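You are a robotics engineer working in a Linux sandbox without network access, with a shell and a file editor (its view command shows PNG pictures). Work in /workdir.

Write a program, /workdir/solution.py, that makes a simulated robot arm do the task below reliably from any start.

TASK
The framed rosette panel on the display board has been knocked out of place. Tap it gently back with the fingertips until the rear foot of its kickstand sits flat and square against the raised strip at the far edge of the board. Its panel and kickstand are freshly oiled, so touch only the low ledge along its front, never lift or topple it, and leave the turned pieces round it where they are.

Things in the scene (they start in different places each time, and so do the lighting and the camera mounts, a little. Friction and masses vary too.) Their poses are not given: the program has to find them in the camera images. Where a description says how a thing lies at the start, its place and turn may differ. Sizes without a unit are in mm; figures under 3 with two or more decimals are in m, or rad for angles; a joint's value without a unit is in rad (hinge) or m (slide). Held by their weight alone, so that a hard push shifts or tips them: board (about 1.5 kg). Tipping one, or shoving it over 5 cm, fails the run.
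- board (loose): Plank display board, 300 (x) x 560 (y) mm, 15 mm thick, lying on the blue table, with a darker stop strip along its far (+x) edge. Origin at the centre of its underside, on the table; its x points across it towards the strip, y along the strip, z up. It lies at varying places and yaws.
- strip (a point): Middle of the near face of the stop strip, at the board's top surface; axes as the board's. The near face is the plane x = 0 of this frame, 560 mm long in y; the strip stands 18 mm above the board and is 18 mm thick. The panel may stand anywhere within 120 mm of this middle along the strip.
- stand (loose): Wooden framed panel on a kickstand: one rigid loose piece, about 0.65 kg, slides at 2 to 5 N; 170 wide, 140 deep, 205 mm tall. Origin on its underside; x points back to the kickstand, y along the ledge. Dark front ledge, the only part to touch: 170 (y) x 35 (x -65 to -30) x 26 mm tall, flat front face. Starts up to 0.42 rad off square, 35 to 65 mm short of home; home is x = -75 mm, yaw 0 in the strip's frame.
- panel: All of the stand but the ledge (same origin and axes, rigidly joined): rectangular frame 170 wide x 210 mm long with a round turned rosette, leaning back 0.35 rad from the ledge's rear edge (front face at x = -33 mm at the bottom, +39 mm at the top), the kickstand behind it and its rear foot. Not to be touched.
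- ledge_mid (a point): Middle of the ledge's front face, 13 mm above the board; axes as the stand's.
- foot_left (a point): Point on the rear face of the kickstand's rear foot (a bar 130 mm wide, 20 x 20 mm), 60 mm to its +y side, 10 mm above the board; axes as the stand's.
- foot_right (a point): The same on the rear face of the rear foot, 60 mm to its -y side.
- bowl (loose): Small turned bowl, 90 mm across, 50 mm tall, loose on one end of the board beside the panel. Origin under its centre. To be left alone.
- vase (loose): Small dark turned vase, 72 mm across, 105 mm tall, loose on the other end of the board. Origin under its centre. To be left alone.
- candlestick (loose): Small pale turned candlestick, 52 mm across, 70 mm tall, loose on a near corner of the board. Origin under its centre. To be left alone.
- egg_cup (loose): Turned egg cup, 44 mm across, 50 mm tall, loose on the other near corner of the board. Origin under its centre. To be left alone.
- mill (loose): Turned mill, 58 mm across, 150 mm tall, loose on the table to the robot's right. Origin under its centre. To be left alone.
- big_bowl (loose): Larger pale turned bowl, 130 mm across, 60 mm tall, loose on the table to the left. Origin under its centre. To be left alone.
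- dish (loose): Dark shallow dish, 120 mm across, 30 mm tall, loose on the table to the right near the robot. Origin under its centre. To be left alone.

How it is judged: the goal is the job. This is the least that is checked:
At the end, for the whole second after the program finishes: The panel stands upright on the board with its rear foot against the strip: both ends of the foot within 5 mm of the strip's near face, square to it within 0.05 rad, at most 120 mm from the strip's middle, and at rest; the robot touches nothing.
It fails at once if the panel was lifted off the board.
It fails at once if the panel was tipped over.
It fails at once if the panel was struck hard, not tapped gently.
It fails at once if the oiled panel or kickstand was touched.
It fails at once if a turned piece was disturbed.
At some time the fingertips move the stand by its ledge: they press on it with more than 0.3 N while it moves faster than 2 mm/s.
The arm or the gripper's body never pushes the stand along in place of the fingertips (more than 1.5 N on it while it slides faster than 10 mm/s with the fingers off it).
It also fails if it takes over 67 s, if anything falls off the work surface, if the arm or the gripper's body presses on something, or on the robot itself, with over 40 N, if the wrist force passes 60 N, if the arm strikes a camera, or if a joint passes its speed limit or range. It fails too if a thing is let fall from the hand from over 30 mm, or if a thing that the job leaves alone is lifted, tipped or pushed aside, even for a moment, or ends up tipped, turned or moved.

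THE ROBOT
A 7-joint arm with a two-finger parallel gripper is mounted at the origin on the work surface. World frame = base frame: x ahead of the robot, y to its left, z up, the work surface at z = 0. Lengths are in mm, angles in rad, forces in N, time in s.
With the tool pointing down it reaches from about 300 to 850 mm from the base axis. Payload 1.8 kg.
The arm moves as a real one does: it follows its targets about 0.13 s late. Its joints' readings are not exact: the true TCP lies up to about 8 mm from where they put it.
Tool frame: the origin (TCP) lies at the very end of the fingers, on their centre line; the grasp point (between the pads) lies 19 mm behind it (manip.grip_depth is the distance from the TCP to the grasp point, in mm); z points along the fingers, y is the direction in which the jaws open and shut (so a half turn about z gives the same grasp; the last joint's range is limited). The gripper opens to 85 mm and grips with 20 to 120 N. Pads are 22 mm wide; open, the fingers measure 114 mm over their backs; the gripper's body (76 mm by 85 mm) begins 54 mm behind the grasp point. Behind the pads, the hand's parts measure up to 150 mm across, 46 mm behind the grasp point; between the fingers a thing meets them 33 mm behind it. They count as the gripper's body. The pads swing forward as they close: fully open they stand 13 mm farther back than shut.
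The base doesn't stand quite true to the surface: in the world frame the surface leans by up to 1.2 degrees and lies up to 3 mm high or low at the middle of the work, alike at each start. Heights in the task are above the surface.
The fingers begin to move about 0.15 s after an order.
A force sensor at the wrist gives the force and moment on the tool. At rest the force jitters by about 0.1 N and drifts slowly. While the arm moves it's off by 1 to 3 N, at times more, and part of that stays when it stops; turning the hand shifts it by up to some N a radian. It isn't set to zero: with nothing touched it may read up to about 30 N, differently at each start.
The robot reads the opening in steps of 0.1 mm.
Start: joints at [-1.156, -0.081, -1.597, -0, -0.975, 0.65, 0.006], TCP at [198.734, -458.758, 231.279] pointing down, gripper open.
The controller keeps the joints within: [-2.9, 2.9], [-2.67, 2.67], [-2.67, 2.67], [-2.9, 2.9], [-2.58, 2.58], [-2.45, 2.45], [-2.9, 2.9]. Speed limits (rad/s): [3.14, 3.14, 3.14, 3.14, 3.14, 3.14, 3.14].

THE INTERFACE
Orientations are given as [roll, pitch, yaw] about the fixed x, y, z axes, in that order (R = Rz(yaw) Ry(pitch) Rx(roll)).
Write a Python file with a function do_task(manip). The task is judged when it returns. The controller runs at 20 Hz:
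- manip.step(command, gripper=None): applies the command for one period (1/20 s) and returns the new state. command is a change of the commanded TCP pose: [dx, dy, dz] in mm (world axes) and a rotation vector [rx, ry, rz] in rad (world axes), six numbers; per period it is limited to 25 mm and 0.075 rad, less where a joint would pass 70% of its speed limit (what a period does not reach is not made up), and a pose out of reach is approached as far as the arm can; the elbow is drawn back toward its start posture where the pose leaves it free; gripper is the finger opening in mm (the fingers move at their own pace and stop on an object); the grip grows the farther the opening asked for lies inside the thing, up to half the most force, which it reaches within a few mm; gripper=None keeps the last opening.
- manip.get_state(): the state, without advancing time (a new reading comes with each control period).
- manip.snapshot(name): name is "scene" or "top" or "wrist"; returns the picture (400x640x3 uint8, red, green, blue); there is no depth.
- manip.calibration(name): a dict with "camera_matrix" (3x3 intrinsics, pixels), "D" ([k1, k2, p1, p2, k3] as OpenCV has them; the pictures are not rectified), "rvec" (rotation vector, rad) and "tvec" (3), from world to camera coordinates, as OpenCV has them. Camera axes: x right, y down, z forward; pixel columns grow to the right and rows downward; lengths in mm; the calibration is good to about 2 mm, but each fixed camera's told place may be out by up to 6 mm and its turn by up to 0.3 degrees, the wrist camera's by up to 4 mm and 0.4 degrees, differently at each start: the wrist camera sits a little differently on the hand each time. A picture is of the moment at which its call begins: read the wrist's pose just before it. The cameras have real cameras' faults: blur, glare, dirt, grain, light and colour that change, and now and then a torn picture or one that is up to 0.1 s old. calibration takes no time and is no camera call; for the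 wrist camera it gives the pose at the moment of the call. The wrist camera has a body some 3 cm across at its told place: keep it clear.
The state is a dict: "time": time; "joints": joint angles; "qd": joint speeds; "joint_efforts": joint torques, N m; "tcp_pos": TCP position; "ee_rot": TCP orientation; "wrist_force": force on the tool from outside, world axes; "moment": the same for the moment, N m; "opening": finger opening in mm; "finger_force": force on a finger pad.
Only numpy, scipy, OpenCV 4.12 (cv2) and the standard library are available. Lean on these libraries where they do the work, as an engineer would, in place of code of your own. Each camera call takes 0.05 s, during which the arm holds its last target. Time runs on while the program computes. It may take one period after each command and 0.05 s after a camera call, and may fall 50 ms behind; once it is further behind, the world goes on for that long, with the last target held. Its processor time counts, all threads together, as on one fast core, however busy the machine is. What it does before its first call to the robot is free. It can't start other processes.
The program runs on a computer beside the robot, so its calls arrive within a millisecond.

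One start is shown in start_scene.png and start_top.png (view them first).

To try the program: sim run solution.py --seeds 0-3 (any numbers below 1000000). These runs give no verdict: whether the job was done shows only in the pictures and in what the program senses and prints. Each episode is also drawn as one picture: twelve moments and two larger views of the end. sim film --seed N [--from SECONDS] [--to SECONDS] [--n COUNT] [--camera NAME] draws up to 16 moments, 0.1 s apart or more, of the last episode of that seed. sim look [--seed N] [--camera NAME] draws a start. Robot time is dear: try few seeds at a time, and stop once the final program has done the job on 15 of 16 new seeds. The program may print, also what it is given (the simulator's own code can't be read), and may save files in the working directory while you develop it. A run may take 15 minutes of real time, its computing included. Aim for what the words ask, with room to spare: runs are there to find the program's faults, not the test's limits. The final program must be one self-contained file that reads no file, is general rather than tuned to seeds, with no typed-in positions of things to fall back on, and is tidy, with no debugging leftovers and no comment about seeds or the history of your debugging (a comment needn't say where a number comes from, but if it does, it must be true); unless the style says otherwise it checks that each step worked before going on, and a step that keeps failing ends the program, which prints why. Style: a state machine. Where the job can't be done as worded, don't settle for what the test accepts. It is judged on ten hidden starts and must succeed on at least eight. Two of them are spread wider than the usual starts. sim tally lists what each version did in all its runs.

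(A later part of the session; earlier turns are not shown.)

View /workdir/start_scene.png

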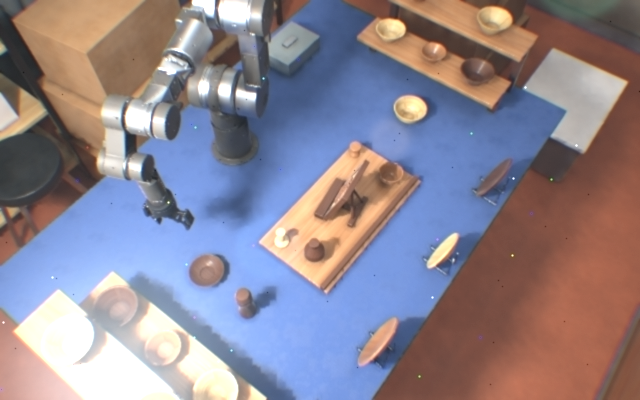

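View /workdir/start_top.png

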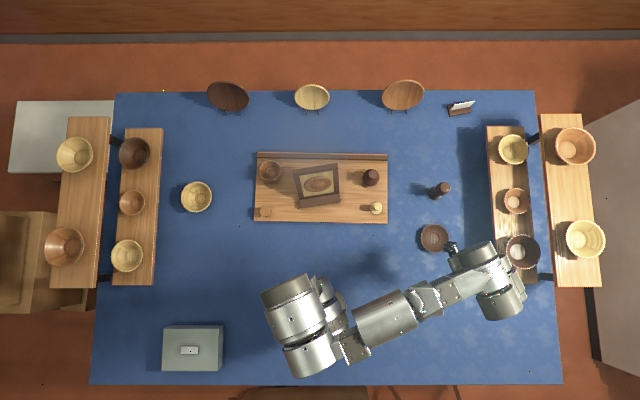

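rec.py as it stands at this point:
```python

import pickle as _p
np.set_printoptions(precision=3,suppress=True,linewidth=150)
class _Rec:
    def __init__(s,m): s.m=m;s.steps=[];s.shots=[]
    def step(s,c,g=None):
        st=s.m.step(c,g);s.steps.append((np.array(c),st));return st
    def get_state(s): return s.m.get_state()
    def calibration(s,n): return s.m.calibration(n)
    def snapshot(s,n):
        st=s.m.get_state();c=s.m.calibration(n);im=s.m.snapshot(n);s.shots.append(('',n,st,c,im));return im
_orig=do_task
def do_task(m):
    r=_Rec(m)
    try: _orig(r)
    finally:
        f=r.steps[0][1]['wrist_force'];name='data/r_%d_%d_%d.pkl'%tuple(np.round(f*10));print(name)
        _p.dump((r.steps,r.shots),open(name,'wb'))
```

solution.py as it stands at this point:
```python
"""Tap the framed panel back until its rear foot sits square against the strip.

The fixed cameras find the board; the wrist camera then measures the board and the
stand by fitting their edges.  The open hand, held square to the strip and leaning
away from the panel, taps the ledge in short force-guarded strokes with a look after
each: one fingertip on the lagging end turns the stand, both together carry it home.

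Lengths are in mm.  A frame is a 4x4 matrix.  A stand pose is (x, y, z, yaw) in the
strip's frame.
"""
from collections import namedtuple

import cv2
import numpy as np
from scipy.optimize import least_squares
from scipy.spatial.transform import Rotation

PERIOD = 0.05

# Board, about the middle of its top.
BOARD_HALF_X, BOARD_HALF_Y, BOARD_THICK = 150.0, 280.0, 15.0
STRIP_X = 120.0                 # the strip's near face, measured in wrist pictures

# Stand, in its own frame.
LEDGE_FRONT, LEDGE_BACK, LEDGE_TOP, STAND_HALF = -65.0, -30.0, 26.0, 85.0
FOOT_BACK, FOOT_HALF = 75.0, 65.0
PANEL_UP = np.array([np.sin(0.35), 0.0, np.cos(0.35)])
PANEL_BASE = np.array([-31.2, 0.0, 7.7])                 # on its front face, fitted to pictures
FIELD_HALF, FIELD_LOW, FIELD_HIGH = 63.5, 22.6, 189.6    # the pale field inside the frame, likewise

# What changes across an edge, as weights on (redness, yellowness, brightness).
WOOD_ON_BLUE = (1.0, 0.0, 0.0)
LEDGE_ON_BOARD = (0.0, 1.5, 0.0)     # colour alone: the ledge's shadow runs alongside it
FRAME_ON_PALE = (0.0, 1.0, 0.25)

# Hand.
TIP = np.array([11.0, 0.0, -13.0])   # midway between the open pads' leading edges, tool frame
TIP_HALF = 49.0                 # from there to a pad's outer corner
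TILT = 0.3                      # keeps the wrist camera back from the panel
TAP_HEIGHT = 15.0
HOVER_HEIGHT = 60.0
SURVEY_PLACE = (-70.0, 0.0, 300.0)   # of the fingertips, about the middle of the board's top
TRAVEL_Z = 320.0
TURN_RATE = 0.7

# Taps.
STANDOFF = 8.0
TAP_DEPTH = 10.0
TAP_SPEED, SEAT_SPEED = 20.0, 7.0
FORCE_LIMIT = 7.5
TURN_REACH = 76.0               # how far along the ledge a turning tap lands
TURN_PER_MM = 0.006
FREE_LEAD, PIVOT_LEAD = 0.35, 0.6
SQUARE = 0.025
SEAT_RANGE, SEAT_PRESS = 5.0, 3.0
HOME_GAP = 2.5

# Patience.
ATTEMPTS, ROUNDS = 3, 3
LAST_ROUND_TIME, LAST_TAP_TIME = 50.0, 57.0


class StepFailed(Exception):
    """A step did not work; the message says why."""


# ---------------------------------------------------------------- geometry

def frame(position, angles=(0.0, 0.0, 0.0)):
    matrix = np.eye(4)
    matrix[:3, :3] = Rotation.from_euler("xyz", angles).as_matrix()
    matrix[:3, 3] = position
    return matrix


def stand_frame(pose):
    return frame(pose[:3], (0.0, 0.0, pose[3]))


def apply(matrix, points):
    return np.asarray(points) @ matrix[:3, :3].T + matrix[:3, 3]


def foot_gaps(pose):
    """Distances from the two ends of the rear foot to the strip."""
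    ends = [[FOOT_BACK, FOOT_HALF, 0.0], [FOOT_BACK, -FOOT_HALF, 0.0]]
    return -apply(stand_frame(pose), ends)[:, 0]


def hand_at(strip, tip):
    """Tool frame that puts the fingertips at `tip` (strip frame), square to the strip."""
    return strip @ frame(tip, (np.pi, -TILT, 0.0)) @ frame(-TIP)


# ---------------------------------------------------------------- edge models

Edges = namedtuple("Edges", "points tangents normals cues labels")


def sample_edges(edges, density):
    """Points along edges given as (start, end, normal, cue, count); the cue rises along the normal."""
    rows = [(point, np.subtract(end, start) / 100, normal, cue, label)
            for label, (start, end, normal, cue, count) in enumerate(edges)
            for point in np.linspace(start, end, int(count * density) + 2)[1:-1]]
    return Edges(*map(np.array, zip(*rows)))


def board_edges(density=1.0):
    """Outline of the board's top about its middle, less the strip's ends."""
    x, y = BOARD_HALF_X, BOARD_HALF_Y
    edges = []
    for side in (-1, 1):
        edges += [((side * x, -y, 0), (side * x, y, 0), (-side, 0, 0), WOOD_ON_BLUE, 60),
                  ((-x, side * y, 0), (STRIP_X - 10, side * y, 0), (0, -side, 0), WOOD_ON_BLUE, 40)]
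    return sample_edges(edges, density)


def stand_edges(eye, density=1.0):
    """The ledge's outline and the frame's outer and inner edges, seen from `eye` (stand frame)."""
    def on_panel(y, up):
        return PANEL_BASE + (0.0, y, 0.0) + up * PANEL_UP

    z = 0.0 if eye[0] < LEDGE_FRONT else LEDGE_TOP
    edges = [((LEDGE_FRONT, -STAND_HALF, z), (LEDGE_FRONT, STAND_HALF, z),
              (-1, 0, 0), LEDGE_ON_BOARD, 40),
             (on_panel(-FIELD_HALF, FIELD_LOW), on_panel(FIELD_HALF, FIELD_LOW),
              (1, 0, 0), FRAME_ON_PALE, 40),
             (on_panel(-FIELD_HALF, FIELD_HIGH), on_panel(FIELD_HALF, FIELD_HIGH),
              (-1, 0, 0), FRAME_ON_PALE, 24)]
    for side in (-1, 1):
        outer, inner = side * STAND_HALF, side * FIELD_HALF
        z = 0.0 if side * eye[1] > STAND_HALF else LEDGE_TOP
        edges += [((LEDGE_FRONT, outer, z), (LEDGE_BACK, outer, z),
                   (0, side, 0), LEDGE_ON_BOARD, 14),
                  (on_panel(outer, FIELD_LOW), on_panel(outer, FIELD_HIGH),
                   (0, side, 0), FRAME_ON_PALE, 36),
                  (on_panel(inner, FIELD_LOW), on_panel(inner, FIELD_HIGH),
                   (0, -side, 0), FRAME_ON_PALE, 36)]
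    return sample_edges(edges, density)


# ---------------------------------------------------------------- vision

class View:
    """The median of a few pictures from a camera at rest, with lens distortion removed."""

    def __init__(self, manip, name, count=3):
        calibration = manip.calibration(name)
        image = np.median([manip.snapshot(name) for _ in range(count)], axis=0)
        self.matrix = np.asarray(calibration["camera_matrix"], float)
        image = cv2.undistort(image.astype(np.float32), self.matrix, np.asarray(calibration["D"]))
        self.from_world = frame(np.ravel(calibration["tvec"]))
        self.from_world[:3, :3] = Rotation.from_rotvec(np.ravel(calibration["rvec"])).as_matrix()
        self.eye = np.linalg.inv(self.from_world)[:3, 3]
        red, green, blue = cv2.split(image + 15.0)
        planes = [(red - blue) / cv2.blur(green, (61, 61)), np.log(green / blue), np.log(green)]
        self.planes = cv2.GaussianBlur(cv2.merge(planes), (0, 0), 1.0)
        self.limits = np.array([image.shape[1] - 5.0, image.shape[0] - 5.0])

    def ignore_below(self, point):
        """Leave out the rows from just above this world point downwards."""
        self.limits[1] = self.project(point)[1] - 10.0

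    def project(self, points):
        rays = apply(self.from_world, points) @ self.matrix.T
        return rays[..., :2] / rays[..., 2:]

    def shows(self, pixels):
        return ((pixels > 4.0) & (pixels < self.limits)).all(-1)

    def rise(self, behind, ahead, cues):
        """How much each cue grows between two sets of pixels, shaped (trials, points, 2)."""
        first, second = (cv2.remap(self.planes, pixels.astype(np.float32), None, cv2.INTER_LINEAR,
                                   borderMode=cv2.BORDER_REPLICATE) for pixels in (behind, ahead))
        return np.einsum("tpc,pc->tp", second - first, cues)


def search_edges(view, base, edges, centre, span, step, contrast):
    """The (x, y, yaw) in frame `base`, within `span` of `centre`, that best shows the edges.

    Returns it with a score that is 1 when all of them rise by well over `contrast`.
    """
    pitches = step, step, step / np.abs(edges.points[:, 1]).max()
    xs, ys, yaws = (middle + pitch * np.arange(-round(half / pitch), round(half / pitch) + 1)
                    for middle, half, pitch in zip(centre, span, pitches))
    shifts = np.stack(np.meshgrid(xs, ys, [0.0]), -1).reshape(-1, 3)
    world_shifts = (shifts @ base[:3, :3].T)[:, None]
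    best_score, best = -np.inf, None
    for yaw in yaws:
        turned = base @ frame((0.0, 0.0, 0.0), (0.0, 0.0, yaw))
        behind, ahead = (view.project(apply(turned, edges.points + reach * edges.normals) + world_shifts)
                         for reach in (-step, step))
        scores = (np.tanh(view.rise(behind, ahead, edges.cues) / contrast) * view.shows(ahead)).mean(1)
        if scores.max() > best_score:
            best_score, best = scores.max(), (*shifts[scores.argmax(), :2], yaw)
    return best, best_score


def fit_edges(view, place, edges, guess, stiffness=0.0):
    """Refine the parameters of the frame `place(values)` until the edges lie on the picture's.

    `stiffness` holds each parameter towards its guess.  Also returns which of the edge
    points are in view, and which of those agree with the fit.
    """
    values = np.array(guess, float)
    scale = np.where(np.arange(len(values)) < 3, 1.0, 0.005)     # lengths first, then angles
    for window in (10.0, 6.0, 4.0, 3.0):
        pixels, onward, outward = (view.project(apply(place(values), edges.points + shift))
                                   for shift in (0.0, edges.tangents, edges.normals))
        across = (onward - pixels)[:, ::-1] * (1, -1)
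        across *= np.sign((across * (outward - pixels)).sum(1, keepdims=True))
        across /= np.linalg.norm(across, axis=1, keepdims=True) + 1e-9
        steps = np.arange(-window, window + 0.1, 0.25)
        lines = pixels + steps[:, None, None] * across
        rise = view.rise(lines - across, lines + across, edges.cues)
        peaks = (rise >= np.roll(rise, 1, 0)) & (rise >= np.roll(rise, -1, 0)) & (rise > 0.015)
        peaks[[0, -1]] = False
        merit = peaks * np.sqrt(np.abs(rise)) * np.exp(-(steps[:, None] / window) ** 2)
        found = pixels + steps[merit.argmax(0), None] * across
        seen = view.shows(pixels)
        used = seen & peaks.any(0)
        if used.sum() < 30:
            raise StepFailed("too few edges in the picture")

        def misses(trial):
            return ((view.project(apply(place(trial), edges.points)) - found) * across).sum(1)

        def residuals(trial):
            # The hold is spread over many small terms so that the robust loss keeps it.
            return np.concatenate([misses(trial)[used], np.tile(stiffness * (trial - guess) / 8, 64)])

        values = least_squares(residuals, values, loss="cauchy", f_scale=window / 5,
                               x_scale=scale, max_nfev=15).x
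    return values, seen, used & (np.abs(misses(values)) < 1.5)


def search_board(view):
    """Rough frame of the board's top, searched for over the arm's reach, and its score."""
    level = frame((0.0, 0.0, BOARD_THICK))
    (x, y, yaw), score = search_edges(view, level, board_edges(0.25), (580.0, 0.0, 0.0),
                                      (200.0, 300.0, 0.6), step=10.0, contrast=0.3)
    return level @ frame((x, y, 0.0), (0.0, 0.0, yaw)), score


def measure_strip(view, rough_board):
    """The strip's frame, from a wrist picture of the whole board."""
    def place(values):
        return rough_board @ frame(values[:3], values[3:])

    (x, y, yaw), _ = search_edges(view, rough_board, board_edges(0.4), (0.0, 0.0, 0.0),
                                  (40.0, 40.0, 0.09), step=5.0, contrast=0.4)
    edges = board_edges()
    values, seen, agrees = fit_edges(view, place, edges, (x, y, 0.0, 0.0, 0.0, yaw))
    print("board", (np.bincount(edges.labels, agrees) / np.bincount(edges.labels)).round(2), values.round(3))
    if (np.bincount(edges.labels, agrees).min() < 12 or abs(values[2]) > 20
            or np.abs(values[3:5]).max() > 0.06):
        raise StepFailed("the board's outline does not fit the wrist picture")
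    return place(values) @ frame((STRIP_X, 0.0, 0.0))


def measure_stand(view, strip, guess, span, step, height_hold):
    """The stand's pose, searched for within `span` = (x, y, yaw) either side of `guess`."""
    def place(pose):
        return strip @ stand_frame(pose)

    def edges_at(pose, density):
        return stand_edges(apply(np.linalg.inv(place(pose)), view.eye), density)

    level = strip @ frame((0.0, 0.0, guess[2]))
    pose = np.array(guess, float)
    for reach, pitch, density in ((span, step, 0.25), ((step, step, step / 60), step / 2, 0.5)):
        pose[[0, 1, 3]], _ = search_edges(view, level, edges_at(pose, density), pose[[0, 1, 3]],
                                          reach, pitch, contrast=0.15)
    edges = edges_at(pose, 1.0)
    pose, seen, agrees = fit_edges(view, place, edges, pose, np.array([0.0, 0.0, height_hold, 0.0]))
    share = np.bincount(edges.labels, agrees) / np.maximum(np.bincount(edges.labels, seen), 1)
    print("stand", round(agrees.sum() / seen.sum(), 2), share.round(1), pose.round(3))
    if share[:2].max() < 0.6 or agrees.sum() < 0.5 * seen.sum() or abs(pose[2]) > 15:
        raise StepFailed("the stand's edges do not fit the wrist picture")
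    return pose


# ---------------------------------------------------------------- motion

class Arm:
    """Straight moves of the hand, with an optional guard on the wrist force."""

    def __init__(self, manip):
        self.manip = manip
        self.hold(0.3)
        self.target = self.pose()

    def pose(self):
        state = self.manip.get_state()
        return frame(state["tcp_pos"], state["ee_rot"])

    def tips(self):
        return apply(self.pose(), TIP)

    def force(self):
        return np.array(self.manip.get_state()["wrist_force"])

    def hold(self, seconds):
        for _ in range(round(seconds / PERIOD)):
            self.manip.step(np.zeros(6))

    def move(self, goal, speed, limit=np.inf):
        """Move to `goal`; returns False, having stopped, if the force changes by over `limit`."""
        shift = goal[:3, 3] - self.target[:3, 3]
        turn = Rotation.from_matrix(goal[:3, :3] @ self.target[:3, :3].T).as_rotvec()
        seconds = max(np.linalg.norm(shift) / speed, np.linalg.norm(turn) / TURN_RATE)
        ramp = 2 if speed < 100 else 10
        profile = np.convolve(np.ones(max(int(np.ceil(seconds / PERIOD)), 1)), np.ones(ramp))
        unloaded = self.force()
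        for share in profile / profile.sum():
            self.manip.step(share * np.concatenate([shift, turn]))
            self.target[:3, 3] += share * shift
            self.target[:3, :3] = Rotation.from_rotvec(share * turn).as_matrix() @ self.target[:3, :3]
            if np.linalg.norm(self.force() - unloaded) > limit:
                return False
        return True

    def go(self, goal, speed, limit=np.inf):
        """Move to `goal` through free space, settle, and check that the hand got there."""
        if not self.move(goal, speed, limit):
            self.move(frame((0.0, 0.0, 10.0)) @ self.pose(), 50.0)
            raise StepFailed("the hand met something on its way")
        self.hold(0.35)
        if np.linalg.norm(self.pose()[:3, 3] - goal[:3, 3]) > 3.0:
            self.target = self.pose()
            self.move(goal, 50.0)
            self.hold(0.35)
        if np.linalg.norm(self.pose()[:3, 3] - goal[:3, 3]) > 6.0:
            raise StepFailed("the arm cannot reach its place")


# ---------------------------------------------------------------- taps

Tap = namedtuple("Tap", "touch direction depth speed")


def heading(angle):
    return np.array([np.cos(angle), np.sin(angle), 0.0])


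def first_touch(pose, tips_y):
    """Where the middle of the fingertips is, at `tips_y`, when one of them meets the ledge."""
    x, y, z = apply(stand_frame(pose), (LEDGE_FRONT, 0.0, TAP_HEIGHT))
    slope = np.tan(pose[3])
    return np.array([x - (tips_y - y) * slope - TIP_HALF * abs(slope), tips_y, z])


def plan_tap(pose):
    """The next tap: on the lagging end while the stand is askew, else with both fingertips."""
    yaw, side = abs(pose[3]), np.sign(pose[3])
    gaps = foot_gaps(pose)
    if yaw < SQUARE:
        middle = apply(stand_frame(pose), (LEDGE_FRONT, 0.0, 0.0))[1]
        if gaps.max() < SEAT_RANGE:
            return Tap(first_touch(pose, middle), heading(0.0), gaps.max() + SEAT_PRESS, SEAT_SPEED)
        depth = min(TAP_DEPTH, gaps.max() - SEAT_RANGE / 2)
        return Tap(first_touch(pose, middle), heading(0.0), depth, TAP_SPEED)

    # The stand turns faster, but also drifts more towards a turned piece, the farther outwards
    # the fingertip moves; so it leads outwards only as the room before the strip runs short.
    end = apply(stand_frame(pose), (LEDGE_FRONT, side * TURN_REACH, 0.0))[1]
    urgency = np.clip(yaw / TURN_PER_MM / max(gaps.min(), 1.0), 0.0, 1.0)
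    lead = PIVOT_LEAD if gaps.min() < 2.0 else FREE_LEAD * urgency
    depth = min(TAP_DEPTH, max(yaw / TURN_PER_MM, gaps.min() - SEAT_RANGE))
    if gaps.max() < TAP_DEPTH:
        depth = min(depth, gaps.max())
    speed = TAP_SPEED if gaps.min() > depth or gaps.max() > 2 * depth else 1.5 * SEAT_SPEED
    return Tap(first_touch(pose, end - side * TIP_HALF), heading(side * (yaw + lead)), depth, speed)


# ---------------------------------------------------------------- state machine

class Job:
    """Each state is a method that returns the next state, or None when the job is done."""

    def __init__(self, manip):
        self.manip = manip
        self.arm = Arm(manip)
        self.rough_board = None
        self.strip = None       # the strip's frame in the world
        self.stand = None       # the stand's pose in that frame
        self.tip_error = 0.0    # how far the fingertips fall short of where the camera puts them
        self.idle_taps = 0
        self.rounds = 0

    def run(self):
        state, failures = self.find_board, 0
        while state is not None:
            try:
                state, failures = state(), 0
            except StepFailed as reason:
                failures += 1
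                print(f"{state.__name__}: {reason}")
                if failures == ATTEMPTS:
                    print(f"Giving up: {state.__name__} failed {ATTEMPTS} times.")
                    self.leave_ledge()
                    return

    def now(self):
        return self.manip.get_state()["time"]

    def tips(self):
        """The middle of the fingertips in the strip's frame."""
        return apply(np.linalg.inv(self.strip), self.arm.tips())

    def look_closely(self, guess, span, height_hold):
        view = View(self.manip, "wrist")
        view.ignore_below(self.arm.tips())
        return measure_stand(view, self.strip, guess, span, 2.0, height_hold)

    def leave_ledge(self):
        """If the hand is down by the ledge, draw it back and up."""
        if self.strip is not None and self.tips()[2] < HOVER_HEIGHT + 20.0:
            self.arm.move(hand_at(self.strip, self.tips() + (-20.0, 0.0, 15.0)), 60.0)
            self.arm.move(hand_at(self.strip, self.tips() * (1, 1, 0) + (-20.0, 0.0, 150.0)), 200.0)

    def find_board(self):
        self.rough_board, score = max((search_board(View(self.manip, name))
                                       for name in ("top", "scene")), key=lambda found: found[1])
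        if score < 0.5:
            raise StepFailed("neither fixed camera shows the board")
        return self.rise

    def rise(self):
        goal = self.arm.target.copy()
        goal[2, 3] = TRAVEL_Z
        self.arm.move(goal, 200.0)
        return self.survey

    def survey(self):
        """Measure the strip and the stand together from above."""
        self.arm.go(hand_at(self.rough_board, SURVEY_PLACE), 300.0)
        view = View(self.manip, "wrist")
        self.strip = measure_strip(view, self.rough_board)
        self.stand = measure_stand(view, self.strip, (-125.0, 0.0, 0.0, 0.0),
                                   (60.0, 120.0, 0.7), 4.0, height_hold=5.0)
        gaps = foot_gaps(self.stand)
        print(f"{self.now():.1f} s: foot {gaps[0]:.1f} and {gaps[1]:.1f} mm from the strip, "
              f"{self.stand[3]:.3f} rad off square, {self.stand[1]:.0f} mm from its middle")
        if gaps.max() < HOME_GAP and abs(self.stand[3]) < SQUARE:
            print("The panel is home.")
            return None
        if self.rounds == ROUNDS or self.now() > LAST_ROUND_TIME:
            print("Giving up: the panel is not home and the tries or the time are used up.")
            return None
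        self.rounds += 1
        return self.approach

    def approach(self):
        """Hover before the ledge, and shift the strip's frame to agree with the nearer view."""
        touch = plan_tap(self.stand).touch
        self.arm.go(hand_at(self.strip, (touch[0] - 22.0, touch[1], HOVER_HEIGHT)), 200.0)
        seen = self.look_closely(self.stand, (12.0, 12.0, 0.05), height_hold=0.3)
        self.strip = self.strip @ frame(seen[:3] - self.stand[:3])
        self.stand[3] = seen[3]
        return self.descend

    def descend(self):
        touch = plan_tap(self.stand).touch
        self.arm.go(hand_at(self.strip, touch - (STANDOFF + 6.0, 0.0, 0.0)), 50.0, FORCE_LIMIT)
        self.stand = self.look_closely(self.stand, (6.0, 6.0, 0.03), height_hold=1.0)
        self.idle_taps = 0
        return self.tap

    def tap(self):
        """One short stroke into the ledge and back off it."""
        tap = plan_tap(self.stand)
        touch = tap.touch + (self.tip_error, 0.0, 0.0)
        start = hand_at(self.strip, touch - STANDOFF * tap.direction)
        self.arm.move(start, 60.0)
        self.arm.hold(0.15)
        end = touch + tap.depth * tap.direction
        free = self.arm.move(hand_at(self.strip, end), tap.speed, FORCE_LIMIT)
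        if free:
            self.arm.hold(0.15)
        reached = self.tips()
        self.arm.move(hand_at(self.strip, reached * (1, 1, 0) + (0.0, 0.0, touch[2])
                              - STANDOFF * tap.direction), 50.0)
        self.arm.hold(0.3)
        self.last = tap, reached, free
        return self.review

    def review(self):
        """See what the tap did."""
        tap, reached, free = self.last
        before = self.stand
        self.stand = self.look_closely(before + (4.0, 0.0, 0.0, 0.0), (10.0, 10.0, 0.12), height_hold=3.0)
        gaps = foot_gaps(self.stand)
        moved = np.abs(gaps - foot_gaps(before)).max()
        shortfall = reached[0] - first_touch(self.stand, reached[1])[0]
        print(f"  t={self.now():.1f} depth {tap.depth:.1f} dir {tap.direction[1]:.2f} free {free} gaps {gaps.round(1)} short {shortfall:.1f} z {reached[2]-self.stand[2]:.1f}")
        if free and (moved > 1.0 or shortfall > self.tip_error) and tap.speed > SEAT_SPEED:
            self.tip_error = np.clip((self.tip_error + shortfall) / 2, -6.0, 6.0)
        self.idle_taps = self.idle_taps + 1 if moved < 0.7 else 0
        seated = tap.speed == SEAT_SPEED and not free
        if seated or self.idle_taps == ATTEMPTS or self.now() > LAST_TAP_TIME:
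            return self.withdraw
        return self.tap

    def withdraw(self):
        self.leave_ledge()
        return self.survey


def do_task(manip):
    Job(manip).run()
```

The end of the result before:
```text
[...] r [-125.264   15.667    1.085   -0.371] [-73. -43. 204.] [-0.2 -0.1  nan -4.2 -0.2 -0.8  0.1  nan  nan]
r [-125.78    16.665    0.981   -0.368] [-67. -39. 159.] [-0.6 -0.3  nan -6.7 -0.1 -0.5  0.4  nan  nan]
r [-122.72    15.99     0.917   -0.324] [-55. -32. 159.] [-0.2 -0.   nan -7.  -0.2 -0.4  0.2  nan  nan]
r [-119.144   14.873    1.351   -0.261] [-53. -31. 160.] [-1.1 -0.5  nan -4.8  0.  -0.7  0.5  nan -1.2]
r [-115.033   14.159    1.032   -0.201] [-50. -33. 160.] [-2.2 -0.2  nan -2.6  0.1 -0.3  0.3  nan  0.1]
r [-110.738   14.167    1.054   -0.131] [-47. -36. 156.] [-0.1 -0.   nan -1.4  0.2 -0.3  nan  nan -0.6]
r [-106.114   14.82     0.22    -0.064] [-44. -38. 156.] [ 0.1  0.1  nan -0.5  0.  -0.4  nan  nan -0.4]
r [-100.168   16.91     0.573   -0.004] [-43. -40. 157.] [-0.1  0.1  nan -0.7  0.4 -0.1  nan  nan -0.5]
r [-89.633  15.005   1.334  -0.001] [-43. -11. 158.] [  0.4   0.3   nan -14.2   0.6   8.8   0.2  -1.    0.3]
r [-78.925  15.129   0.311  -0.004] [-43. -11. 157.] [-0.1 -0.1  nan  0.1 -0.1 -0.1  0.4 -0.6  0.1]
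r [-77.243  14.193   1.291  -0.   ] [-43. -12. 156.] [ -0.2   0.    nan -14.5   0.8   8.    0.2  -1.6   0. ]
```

```bash
cd /workdir; python3 - <<'E'
s=open('solution.py').read()
a=s.index("PANEL_UP = np");b=s.index("# What changes across")
s=s[:a]+'''PANEL_UP = np.array([np.sin(0.35), 0.0, np.cos(0.35)])
PANEL_BACK = np.array([np.cos(0.35), 0.0, -np.sin(0.35)])
# The frame's front face and the pale field sunk in it, as fitted to wrist pictures.
PANEL_BASE = np.array([-32.3, 0.0, 7.7])
FRAME_HALF = 84.3
FIELD_HALF, FIELD_LOW, FIELD_HIGH, FIELD_DEPTH = 63.0, 23.4, 192.2, 2.0

'''+s[b:]
a=s.index("    def on_panel");b=s.index("# ---------------------------------------------------------------- vision")
s=s[:a]+'''    def on_frame(y, up):
        return PANEL_BASE + (0.0, y, 0.0) + up * PANEL_UP

    def on_field(y, up):
        return on_frame(y, up) + FIELD_DEPTH * PANEL_BACK

    z = 0.0 if eye[0] < LEDGE_FRONT else LEDGE_TOP
    edges = [((LEDGE_FRONT, -LEDGE_HALF, z), (LEDGE_FRONT, LEDGE_HALF, z),
              (-1, 0, 0), LEDGE_ON_BOARD, 40),
             (on_field(-FIELD_HALF, FIELD_LOW), on_field(FIELD_HALF, FIELD_LOW),
              (1, 0, 0), FRAME_ON_PALE, 40),
             (on_frame(-FIELD_HALF, FIELD_HIGH), on_frame(FIELD_HALF, FIELD_HIGH),
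              (-1, 0, 0), FRAME_ON_PALE, 24)]
    for side in (-1, 1):
        z = 0.0 if side * eye[1] > LEDGE_HALF else LEDGE_TOP
        edges += [((LEDGE_FRONT, side * LEDGE_HALF, z), (LEDGE_BACK, side * LEDGE_HALF, z),
                   (0, side, 0), LEDGE_ON_BOARD, 14),
                  (on_frame(side * FRAME_HALF, FIELD_LOW), on_frame(side * FRAME_HALF, FIELD_HIGH),
                   (0, side, 0), FRAME_ON_PALE, 44),
                  (on_field(side * FIELD_HALF, FIELD_LOW), on_field(side * FIELD_HALF, FIELD_HIGH),
                   (0, -side, 0), FRAME_ON_PALE, 44)]
    return sample_edges(edges, density)


'''+s[b:]
s=s.replace("STAND_HALF","LEDGE_HALF").replace("misses(values)) < 1.5","misses(values)) < 2.0")
s=s.replace('''from just above this world point downwards."""
        self.limits[1] = self.project(point)[1] - 10.0''','''from this world point downwards."""
        self.limits[1] = self.project(point)[1]''')
a=s.index("# Taps.");b=s.index("class StepFailed")
s=s[:a]+'''# Taps.
STANDOFF = 11.0
TAP_DEPTH = 10.0
TAP_SPEED, CAREFUL_SPEED, SEAT_SPEED = 20.0, 10.0, 5.0
FORCE_LIMIT = 8.0               # above the force that slides the stand
TURN_REACH = (55.0, 76.0)       # how far along the ledge a turning tap may land
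TIP_Y_LIMIT = 135.0             # keeps the hand off the pieces at the board's ends
TURN_PER_MM = 0.007             # what a turning tap achieves
FREE_LEAD, PIVOT_LEAD = 0.35, 0.6    # outward slant of a turning tap, foot free or on the strip
SEAT_RANGE, SEAT_LEAVE, SEAT_PRESS = 7.0, 4.0, 2.5
SQUARE = 0.025
HOME_GAP = 2.5

# Patience.
ATTEMPTS = 3
LAST_ROUND_TIME, LAST_TAP_TIME = 50.0, 57.0


'''+s[b:]
s=s[:s.index("# ---------------------------------------------------------------- motion")]+'''# ---------------------------------------------------------------- motion

class Arm:
    """Straight moves of the open hand, with a guard on the wrist force."""

    def __init__(self, manip):
        self.manip = manip
        self.hold(0.3)
        self.target = self.pose()

    def pose(self):
        state = self.manip.get_state()
        return frame(state["tcp_pos"], state["ee_rot"])

    def tips(self):
        return apply(self.pose(), TIP)

    def force(self):
        return np.array(self.manip.get_state()["wrist_force"])

    def load(self, unloaded):
        """The level force on the hand, or half the vertical force if that is more."""
        change = self.force() - unloaded
        return max(np.hypot(change[0], change[1]), abs(change[2]) / 2)

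    def hold(self, seconds):
        for _ in range(round(seconds / PERIOD)):
            self.manip.step(np.zeros(6))

    def move(self, goal, speed, unloaded=None, limit=FORCE_LIMIT):
        """Move to `goal`.  Given the `unloaded` reading, stop at a load of `limit` and return False."""
        shift = goal[:3, 3] - self.target[:3, 3]
        turn = Rotation.from_matrix(goal[:3, :3] @ self.target[:3, :3].T).as_rotvec()
        seconds = max(np.linalg.norm(shift) / speed, np.linalg.norm(turn) / TURN_RATE, PERIOD)
        ramp = np.ones(1 + int(speed / 30))
        profile = np.convolve(np.ones(int(np.ceil(seconds / PERIOD))), ramp)
        for share in profile / profile.sum():
            self.manip.step(share * np.concatenate([shift, turn]))
            self.target[:3, 3] += share * shift
            self.target[:3, :3] = Rotation.from_rotvec(share * turn).as_matrix() @ self.target[:3, :3]
            if unloaded is not None and self.load(unloaded) > limit:
                return False
        return True

    def go(self, goal, speed, unloaded=None):
        """Move to `goal` through free space, settle, and check that the hand got there."""
        if not self.move(goal, speed, unloaded):
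            raise StepFailed("the hand met something on its way")
        self.hold(0.35)
        if np.linalg.norm(self.pose()[:3, 3] - goal[:3, 3]) > 4.0:
            self.target = self.pose()
            self.move(goal, 50.0)
            self.hold(0.35)
        if np.linalg.norm(self.pose()[:3, 3] - goal[:3, 3]) > 6.0:
            raise StepFailed("the arm cannot reach its place")


# ---------------------------------------------------------------- taps

Tap = namedtuple("Tap", "touch direction depth speed seating")


def heading(angle):
    return np.array([np.cos(angle), np.sin(angle), 0.0])


def first_touch(pose, tips_y):
    """Where the middle of the fingertips is, at `tips_y`, when one of them meets the ledge."""
    x, y, z = apply(stand_frame(pose), (LEDGE_FRONT, 0.0, TAP_HEIGHT))
    slope = np.tan(pose[3])
    return np.array([x - (tips_y - y) * slope - TIP_HALF * abs(slope), tips_y, z])


def plan_tap(pose):
    """The next tap: on the lagging end while the stand is askew, else with both fingertips."""
    yaw, side = abs(pose[3]), np.sign(pose[3])
    near_gap, far_gap = np.sort(foot_gaps(pose))
    if yaw < SQUARE:
        touch = first_touch(pose, apply(stand_frame(pose), (LEDGE_FRONT, 0.0, 0.0))[1])
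        if far_gap < SEAT_RANGE:
            return Tap(touch, heading(0.0), max(far_gap, 0.0) + SEAT_PRESS, SEAT_SPEED, True)
        return Tap(touch, heading(0.0), min(TAP_DEPTH, far_gap - SEAT_LEAVE), TAP_SPEED, False)

    reach = np.clip(TIP_Y_LIMIT - side * pose[1], *TURN_REACH)
    landing = apply(stand_frame(pose), (LEDGE_FRONT, side * reach, 0.0))[1]
    # Slanting outwards turns the stand faster but sends it sideways, towards a turned piece,
    # so the slant grows only as the room before the strip runs short.
    travel_needed = yaw / TURN_PER_MM
    lead = PIVOT_LEAD if near_gap < 2.0 else FREE_LEAD * min(travel_needed / near_gap, 1.0)
    depth = min(TAP_DEPTH, max(travel_needed, near_gap - SEAT_LEAVE))
    speed = TAP_SPEED if near_gap > SEAT_RANGE else CAREFUL_SPEED
    return Tap(first_touch(pose, landing - side * TIP_HALF), heading(side * (yaw + lead)),
               depth, speed, False)


# ---------------------------------------------------------------- state machine

Stroke = namedtuple("Stroke", "tap reached stopped load")


class Job:
    """Each state is a method that returns the next state, or None when the job is done.

    find_board -> survey -> approach -> descend -> tap <-> review -> withdraw -> survey
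    A failure by the ledge leads to withdraw; elsewhere the state is tried again.
    """

    def __init__(self, manip):
        self.manip = manip
        self.arm = Arm(manip)
        self.failures = Counter()
        self.rough_board = None
        self.strip = None       # the strip's frame in the world
        self.stand = None       # the stand's pose in that frame
        self.stroke = None      # the latest tap as it was carried out
        self.tip_error = 0.0    # how far the fingertips fall short of where the camera puts them
        self.seat_force = 3.0   # the load that shows the foot has met the strip
        self.idle_taps = 0
        self.rounds = 0

    def run(self):
        state = self.find_board
        while state is not None:
            try:
                state = state()
            except StepFailed as reason:
                name = state.__name__
                self.failures[name] += 1
                print(f"{name} failed: {reason}")
                if self.failures[name] == ATTEMPTS:
                    print(f"Giving up: {name} has failed {ATTEMPTS} times.")
                    self.leave_ledge()
                    return
                if state not in (self.find_board, self.survey):
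                    state = self.withdraw

    def now(self):
        return self.manip.get_state()["time"]

    def tips(self):
        """The middle of the fingertips in the strip's frame."""
        return apply(np.linalg.inv(self.strip), self.arm.tips())

    def look_closely(self, guess, span, height_hold):
        """The stand's pose from the wrist camera, waiting out a spoilt picture or two."""
        for tries_left in reversed(range(ATTEMPTS)):
            view = View(self.manip, "wrist")
            view.ignore_below(self.arm.tips())
            try:
                return measure_stand(view, self.strip, guess, span, 2.0, height_hold)
            except StepFailed:
                if not tries_left:
                    raise
                self.arm.hold(0.25)

    def leave_ledge(self):
        """If the hand is down by the ledge, draw it back and then up."""
        if self.strip is not None and self.tips()[2] < HOVER_HEIGHT + 20.0:
            x, y, z = self.tips()
            self.arm.move(hand_at(self.strip, (x - 15.0, y, z + 15.0)), 60.0)
            self.arm.move(hand_at(self.strip, (x - 25.0, y, 150.0)), 200.0)

    def find_board(self):
        """Find the board with the fixed cameras, then lift the hand above everything."""
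        found = [search_board(View(self.manip, name)) for name in ("top", "scene")]
        self.rough_board, score = max(found, key=lambda result: result[1])
        if score < 0.5:
            raise StepFailed("neither fixed camera shows the board")
        lifted = self.arm.target.copy()
        lifted[2, 3] = TRAVEL_Z
        self.arm.move(lifted, 200.0)
        return self.survey

    def survey(self):
        """Measure the strip and the stand together from above, and judge whether it is home."""
        aside = np.array([-15.0, 25.0, 15.0]) * self.failures["survey"]     # away from any glare
        self.arm.go(hand_at(self.rough_board, SURVEY_PLACE + aside), 300.0)
        view = View(self.manip, "wrist")
        self.strip = measure_strip(view, self.rough_board)
        self.stand = measure_stand(view, self.strip, (-125.0, 0.0, 0.0, 0.0),
                                   (60.0, 120.0, 0.7), 4.0, height_hold=5.0)
        gaps = foot_gaps(self.stand)
        print(f"{self.now():.1f} s: foot's ends {gaps[0]:.1f} and {gaps[1]:.1f} mm from the strip, "
              f"{self.stand[3]:.3f} rad off square, {self.stand[1]:.0f} mm from its middle")
        if gaps.max() < HOME_GAP and abs(self.stand[3]) < SQUARE:
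            print("The panel is home.")
            return None
        if self.rounds == ATTEMPTS or self.now() > LAST_ROUND_TIME:
            print("Giving up: the panel is not home, and the tries or the time are used up.")
            return None
        self.rounds += 1
        return self.approach

    def approach(self):
        """Hover before the ledge, and shift the strip's frame to agree with the nearer view."""
        x, y, _ = plan_tap(self.stand).touch
        self.arm.go(hand_at(self.strip, (x - 22.0, y, HOVER_HEIGHT)), 200.0)
        seen = self.look_closely(self.stand, (12.0, 12.0, 0.05), height_hold=0.3)
        self.strip = self.strip @ frame(seen[:3] - self.stand[:3])
        self.stand[3] = seen[3]
        return self.descend

    def descend(self):
        """Lower the fingertips to the ledge's height, a little short of it."""
        place = plan_tap(self.stand).touch - (STANDOFF + 4.0, 0.0, 0.0)
        self.arm.go(hand_at(self.strip, place), 45.0, self.arm.force())
        self.stand = self.look_closely(self.stand, (6.0, 6.0, 0.03), height_hold=1.0)
        self.idle_taps = 0
        return self.tap

    def tap(self):
        """One short stroke into the ledge and back off it."""
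        tap = plan_tap(self.stand)
        touch = tap.touch + (self.tip_error, 0.0, 0.0)
        limit = self.seat_force if tap.seating else FORCE_LIMIT

        def along(distance):
            return hand_at(self.strip, touch + distance * tap.direction)

        self.arm.move(along(-STANDOFF), 50.0)
        self.arm.hold(0.1)
        unloaded = self.arm.force()
        stopped = not (self.arm.move(along(-3.0), TAP_SPEED, unloaded)
                       and self.arm.move(along(tap.depth), tap.speed, unloaded, limit))
        load = self.arm.load(unloaded)
        if not stopped:
            self.arm.hold(0.15)
        self.stroke = Stroke(tap, self.tips(), stopped, load)
        self.arm.move(along((self.tips() - touch) @ tap.direction - STANDOFF), 50.0)
        self.arm.hold(0.3)
        return self.review

    def review(self):
        """See what the tap did, and learn from it."""
        tap, reached, stopped, load = self.stroke
        before = foot_gaps(self.stand)
        guess = self.stand + (tap.depth / 2, 0.0, 0.0, 0.0)
        self.stand = self.look_closely(guess, (10.0, 10.0, 0.12), height_hold=3.0)
        gaps = foot_gaps(self.stand)
        moved = np.abs(gaps - before).max() > 0.7
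        self.idle_taps = 0 if moved else self.idle_taps + 1

        shortfall = reached[0] - first_touch(self.stand, reached[1])[0]
        print(f"  t={self.now():.1f} depth {tap.depth:.1f} dir {tap.direction[1]:.2f} stop {stopped} load {load:.1f}/{self.seat_force:.1f} gaps {gaps.round(1)} short {shortfall:.1f} z {reached[2]-self.stand[2]:.1f}")
        if not stopped and (moved or shortfall > self.tip_error):
            self.tip_error = np.clip((self.tip_error + shortfall) / 2, -6.0, 8.0)
        if moved and not stopped and not tap.seating:
            self.seat_force = np.clip(1.2 * load + 1.5, 3.0, FORCE_LIMIT)

        if tap.seating and stopped:
            if gaps.max() < HOME_GAP - 0.5 or self.seat_force == FORCE_LIMIT:
                return self.withdraw
            self.seat_force = min(self.seat_force + 1.5, FORCE_LIMIT)
        if tap.seating and gaps.max() < -1.0:
            return self.withdraw
        if self.idle_taps == ATTEMPTS:
            raise StepFailed("the taps do not move the stand")
        return self.tap if self.now() < LAST_TAP_TIME else self.withdraw

    def withdraw(self):
        self.leave_ledge()
        return self.survey


def do_task(manip):
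    Job(manip).run()
'''
s=s.replace("import namedtuple","import Counter, namedtuple")
open('solution.py','w').write(s)
s=open('rec.py').read()
s=s.replace("    try: _orig(r)\n",'''    try:
        j=Job(r);j.run()
        if EXTRA:
            a=j.arm
            a.go(hand_at(j.strip,(-200,j.stand[1],60)),200.);p=j.look_closely(j.stand,(12,12,.05),.3) if False else None
            a.go(hand_at(j.strip,(-165,j.stand[1],15)),45.);p=j.look_closely(j.stand,(12,12,.05),.3)
            a.move(hand_at(j.strip,(-165,j.stand[1],-5)),4.,a.force(),1.0);print('TOUCH leading edge height',j.tips()[2]-p[2],'expected 6.5')
            j.leave_ledge();a.go(hand_at(j.strip,(-190,0,300)),200.);a.go(j.strip@frame((-40,j.stand[1],260),(np.pi,-.1,0)),200.);r.snapshot('wrist')
''')
open('rec.py','w').write(s)
E
(cat solution.py; echo EXTRA=1; cat rec.py) > dev.py; sim run dev.py --seeds 3,13,16
```

```text
seed 3: ran (47.1 s, 2.05 s of it while the program computed)
  peaks (forces smoothed over 0.04 s; joint_speed as a share of its limit): {'wrist_N': 7.32, 'joint_speed': 0.27}
  printed:
    board [0.87 0.75 1.   1.  ] [ 6.291 -4.391  3.962  0.008  0.001 -0.016]
    stand 1.0 [1. 1. 1. 1. 1. 1. 1. 1. 1.] [-137.215   -3.559   -0.1     -0.288]
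    6.4 s: foot's ends 46.8 and 83.8 mm from the strip, -0.288 rad off square, -4 mm from its middle
    stand 0.97 [0.9 1.  0.  0.9 1.  1.  1.  1.  0.8] [-137.46    -3.32     0.048   -0.28 ]
    stand 0.96 [0.9 1.  0.  1.  1.  1.  1.  0.  0. ] [-137.336   -3.228   -0.385   -0.284]
    stand 0.99 [1. 1. 0. 1. 1. 1. 1. 1. 1.] [-132.938   -3.314   -0.185   -0.228]
      t=12.4 depth 10.0 dir -0.55 stop False load 1.8/3.0 gaps [45.2 74.5] short 1.5 z 14.7
    stand 0.93 [0.9 1.  0.  1.  1.  1.  1.  0.  0. ] [-127.891   -3.062   -0.279   -0.165]
      t=14.6 depth 10.0 dir -0.46 stop False load 1.6/3.6 gaps [43.2 64.6] short 1.2 z 14.9
    stand 0.89 [0.7 1.  0.  1.  1.  1.  0.  0.  0.5] [-122.511   -1.605   -0.219   -0.097]
      t=16.9 depth 10.0 dir -0.35 stop False load 1.0/3.4 gaps [41.5 54.2] short 1.1 z 14.7
    stand 0.93 [0.8 1.  0.  0.8 1.  1.  0.  0.  1. ] [-116.867    1.042   -0.159   -0.036]
      t=19.1 depth 10.0 dir -0.21 stop False load 1.7/3.0 gaps [39.5 44.3] short 1.3 z 14.7
    stand 0.9 [0.8 1.  0.  1.  1.  1.  0.  0.  0. ] [-108.926    1.49    -0.522    0.002]
      t=21.3 depth 10.0 dir -0.08 stop False load 2.3/3.5 gaps [34.  33.8] short 0.9 z 15.0
    stand 0.95 [0.8 1.  0.  1.  1.  0.8 1.  1.  1. ] [-98.63    2.134  -0.064   0.003]
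      t=23.9 depth 10.0 dir 0.00 stop False load 1.3/4.3 gaps [23.9 23.4] short 1.3 z 14.2
    stand 0.91 [0.7 1.  0.  1.  1.  0.9 1.  1.  1. ] [-88.441   2.106  -0.162   0.003]
      t=26.1 depth 10.0 dir 0.00 stop False load 1.8/3.1 gaps [13.6 13.2] short 1.3 z 14.7
    stand 0.93 [0.7 1.  0.  1.  1.  1.  1.  1.  1. ] [-78.601   1.947  -0.128   0.004]
      t=28.2 depth 9.6 dir 0.00 stop False load 2.3/3.6 gaps [3.8 3.4] short 1.4 z 14.6
    stand 0.88 [0.8 1.  0.  1.  1.  0.6 1.  1.  0.8] [-74.857   1.952  -0.258   0.003]
      t=31.1 depth 6.3 dir 0.00 stop True load 4.7/4.3 gaps [ 0.  -0.3] short 1.5 z 14.9
    board [0.88 0.72 0.52 1.  ] [ 6.336 -4.303  3.972  0.007  0.002 -0.016]
    stand 0.94 [0.6 1.  1.  1.  0.9 1.  1.  1.  1. ] [-75.105  -0.45   -0.102  -0.003]
    34.5 s: foot's ends -0.1 and 0.3 mm from the strip, -0.003 rad off square, -0 mm from its middle
    The panel is home.
    stand 0.96 [0.9 1.  0.  1.  1.  0.8 1.  1.  1. ] [-75.253   1.869  -0.279   0.003]
    TOUCH leading edge height 3.772613002954494 expected 6.5
    data/r_45_3_-8.pkl
seed 13: ran (51.7 s, 2.1 s of it while the program computed)
  peaks (forces smoothed over 0.04 s; joint_speed as a share of its limit): {'wrist_N': 7.71, 'joint_speed': 0.34}
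  printed:
    board [0.87 0.8  0.93 0.85] [  1.571 -14.462   5.898   0.008  -0.002   0.01 ]
    stand 0.98 [0.9 1.  1.  0.9 1.  1.  1.  1.  1. ] [-138.858   26.436    0.165   -0.416]
    6.8 s: foot's ends 44.0 and 96.5 mm from the strip, -0.416 rad off square, 26 mm from its middle
    stand 0.98 [1.  1.  0.  0.9 1.  1.  1.  0.  1. ] [-141.3     28.39     1.94    -0.416]
    stand 1.0 [1. 1. 0. 1. 1. 1. 1. 0. 0.] [-139.477   26.81    -0.392   -0.416]
    stand 0.97 [0.9 1.  0.  1.  1.  1.  1.  0.  0. ] [-135.413   26.431   -0.314   -0.371]
      t=12.8 depth 10.0 dir -0.69 stop False load 1.2/3.0 gaps [42.  89.1] short 2.2 z 14.7
    stand 0.96 [0.9 1.  0.  1.  1.  1.  1.  0.  0. ] [-131.797   25.545   -0.759   -0.313]
      t=15.0 depth 10.0 dir -0.66 stop False load 1.7/3.0 gaps [40.4 80.4] short 2.5 z 15.1
    stand 0.91 [0.8 1.  0.  1.  1.  1.  1.  0.  0.5] [-127.545   25.399   -0.653   -0.25 ]
      t=17.2 depth 10.0 dir -0.62 stop False load 1.2/3.5 gaps [38.8 71. ] short 2.4 z 14.5
    stand 0.9 [0.8 1.  0.  0.9 1.  1.  1.  0.  0.7] [-122.714   25.672   -0.918   -0.193]
      t=19.5 depth 10.0 dir -0.54 stop False load 1.4/3.0 gaps [36.7 61.5] short 2.5 z 14.9
    stand 0.87 [0.8 0.8 0.  1.  1.  1.  1.  0.  1. ] [-117.913   26.459   -1.197   -0.128]
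      t=21.7 depth 10.0 dir -0.44 stop False load 1.9/3.2 gaps [35.2 51.9] short 2.6 z 14.9
    stand 0.9 [0.8 1.  0.  0.9 1.  1.  0.  0.  1. ] [-112.65    28.006   -1.183   -0.066]
      t=23.9 depth 10.0 dir -0.31 stop False load 1.6/3.8 gaps [33.5 42.1] short 2.7 z 14.6
    stand 0.99 [1.  1.  0.  0.9 1.  1.  0.  0.  1. ] [-106.297   30.638   -0.786   -0.009]
      t=26.1 depth 10.0 dir -0.16 stop False load 2.1/3.4 gaps [30.7 31.9] short 2.1 z 14.2
    stand 0.89 [0.8 1.  0.  0.9 1.  1.  0.9 0.  1. ] [-95.105  31.111  -1.261  -0.008]
      t=28.9 depth 10.0 dir 0.00 stop False load 2.6/4.0 gaps [19.6 20.6] short 1.6 z 15.2
    stand 0.95 [1. 1. 0. 1. 1. 1. 1. 0. 1.] [-84.528  31.217  -1.392  -0.011]
      t=31.1 depth 10.0 dir 0.00 stop False load 2.6/4.6 gaps [ 8.8 10.2] short 1.9 z 14.7
    stand 0.85 [0.6 1.  0.  0.9 1.  1.  1.  0.  1. ] [-77.775  31.31   -1.566  -0.007]
      t=33.2 depth 6.2 dir 0.00 stop False load 2.5/4.6 gaps [2.3 3.2] short 1.5 z 14.7
    stand 0.88 [0.8 1.  0.  0.8 1.  1.  1.  0.  1. ] [-76.325  31.101  -1.71   -0.006]
      t=35.7 depth 5.7 dir 0.00 stop True load 5.2/4.5 gaps [0.9 1.7] short 2.0 z 14.8
    board [0.87 0.8  0.5  0.8 ] [  1.679 -14.342   6.457   0.009  -0.001   0.011]
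    stand 0.9 [0.6 1.  1.  1.  0.9 1.  0.9 0.8 1. ] [-76.582  30.037   0.073  -0.01 ]
    39.1 s: foot's ends 0.9 and 2.2 mm from the strip, -0.010 rad off square, 30 mm from its middle
    The panel is home.
    stand 0.8 [0.5 1.  0.  0.8 1.  1.  0.9 0.  1. ] [-78.959  32.656  -0.553  -0.009]
    TOUCH leading edge height 3.9041274592994846 expected 6.5
    data/r_-24_232_55.pkl
seed 16: ran (46.98 s, 2.03 s of it while the program computed)
  peaks (forces smoothed over 0.04 s; joint_speed as a share of its limit): {'wrist_N': 7.19, 'joint_speed': 0.25}
  printed:
    board [0.97 0.88 0.78 0.6 ] [11.897 -2.07   1.955 -0.002  0.004  0.004]
    stand 0.95 [1.  1.  1.  1.  0.9 1.  0.9 0.7 1. ] [-122.587  -28.314    0.137    0.3  ]
    6.2 s: foot's ends 70.1 and 31.7 mm from the strip, 0.300 rad off square, -28 mm from its middle
    stand 0.97 [1.  1.  0.  1.  1.  1.  0.8 0.9 1. ] [-122.551  -26.395    0.267    0.304]
    stand 1.0 [1. 1. 0. 1. 0. 0. 1. 1. 1.] [-122.422  -27.503    0.132    0.302]
    stand 0.78 [0.3 1.  0.  1.  1.  1.  1.  1.  1. ] [-119.612  -26.708    0.162    0.262]
      t=12.2 depth 10.0 dir 0.61 stop False load 1.5/3.0 gaps [64.  30.3] short 3.6 z 14.7
    stand 0.9 [0.6 1.  0.  1.  1.  1.  1.  1.  1. ] [-115.788  -26.009    0.228    0.211]
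      t=14.4 depth 10.0 dir 0.57 stop False load 0.8/3.3 gaps [56.  28.9] short 3.5 z 14.6
    stand 0.96 [0.8 1.  0.  1.  1.  1.  1.  1.  1. ] [-112.36   -25.737    0.111    0.147]
      t=16.6 depth 10.0 dir 0.53 stop False load 1.3/3.0 gaps [47.7 28.7] short 3.8 z 14.7
    stand 0.92 [0.8 1.  0.  0.9 1.  1.  0.9 0.9 1. ] [-107.427  -26.453    0.656    0.088]
      t=18.8 depth 10.0 dir 0.39 stop False load 1.5/3.1 gaps [38.4 27. ] short 3.6 z 14.0
    stand 0.88 [0.6 1.  0.  0.9 1.  1.  0.9 1.  1. ] [-102.492  -28.357    0.278    0.024]
      t=21.0 depth 10.0 dir 0.25 stop False load 1.3/3.3 gaps [29.1 25.9] short 3.8 z 14.9
    stand 0.7 [0.2 1.  0.  0.1 1.  1.  1.  1.  0.9] [-93.19  -30.049   0.509   0.005]
      t=23.6 depth 10.0 dir 0.00 stop False load 2.6/3.1 gaps [18.5 17.8] short 3.6 z 14.3
    stand 0.81 [0.4 1.  0.  0.6 1.  1.  1.  1.  0.9] [-83.017 -29.587   0.173   0.003]
      t=25.9 depth 10.0 dir 0.00 stop False load 2.6/4.7 gaps [8.2 7.8] short 3.4 z 14.8
    stand 0.89 [0.7 1.  0.  0.9 1.  1.  1.  1.  0.9] [-79.354 -29.225   0.142  -0.001]
      t=27.8 depth 4.2 dir 0.00 stop False load 1.9/4.7 gaps [4.3 4.4] short 3.8 z 14.4
    stand 0.88 [0.7 1.  0.  0.5 1.  1.  1.  1.  1. ] [-74.405 -29.81    0.023   0.001]
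      t=30.9 depth 6.9 dir 0.00 stop True load 4.4/3.8 gaps [-0.5 -0.7] short 3.6 z 14.7
    board [1.   0.88 0.52 0.6 ] [12.336 -1.745  2.133 -0.003  0.006  0.004]
    stand 0.9 [1.  1.  0.  0.9 0.9 1.  0.9 0.6 1. ] [-76.046 -32.243  -0.058  -0.002]
    34.4 s: foot's ends 0.9 and 1.2 mm from the strip, -0.002 rad off square, -32 mm from its middle
    The panel is home.
    stand 0.82 [0.8 1.  0.  0.6 0.  1.  1.  1.  1. ] [-74.663 -27.842  -1.173  -0.   ]
    TOUCH leading edge height 4.716382848274096 expected 6.5
    data/r_56_-14_50.pkl
seed 3 drawn, picture: /workdir/pics/film_8_3.png
seed 13 drawn, picture: /workdir/pics/film_8_13.png
seed 16 drawn, picture: /workdir/pics/film_8_16.png
3 run
```

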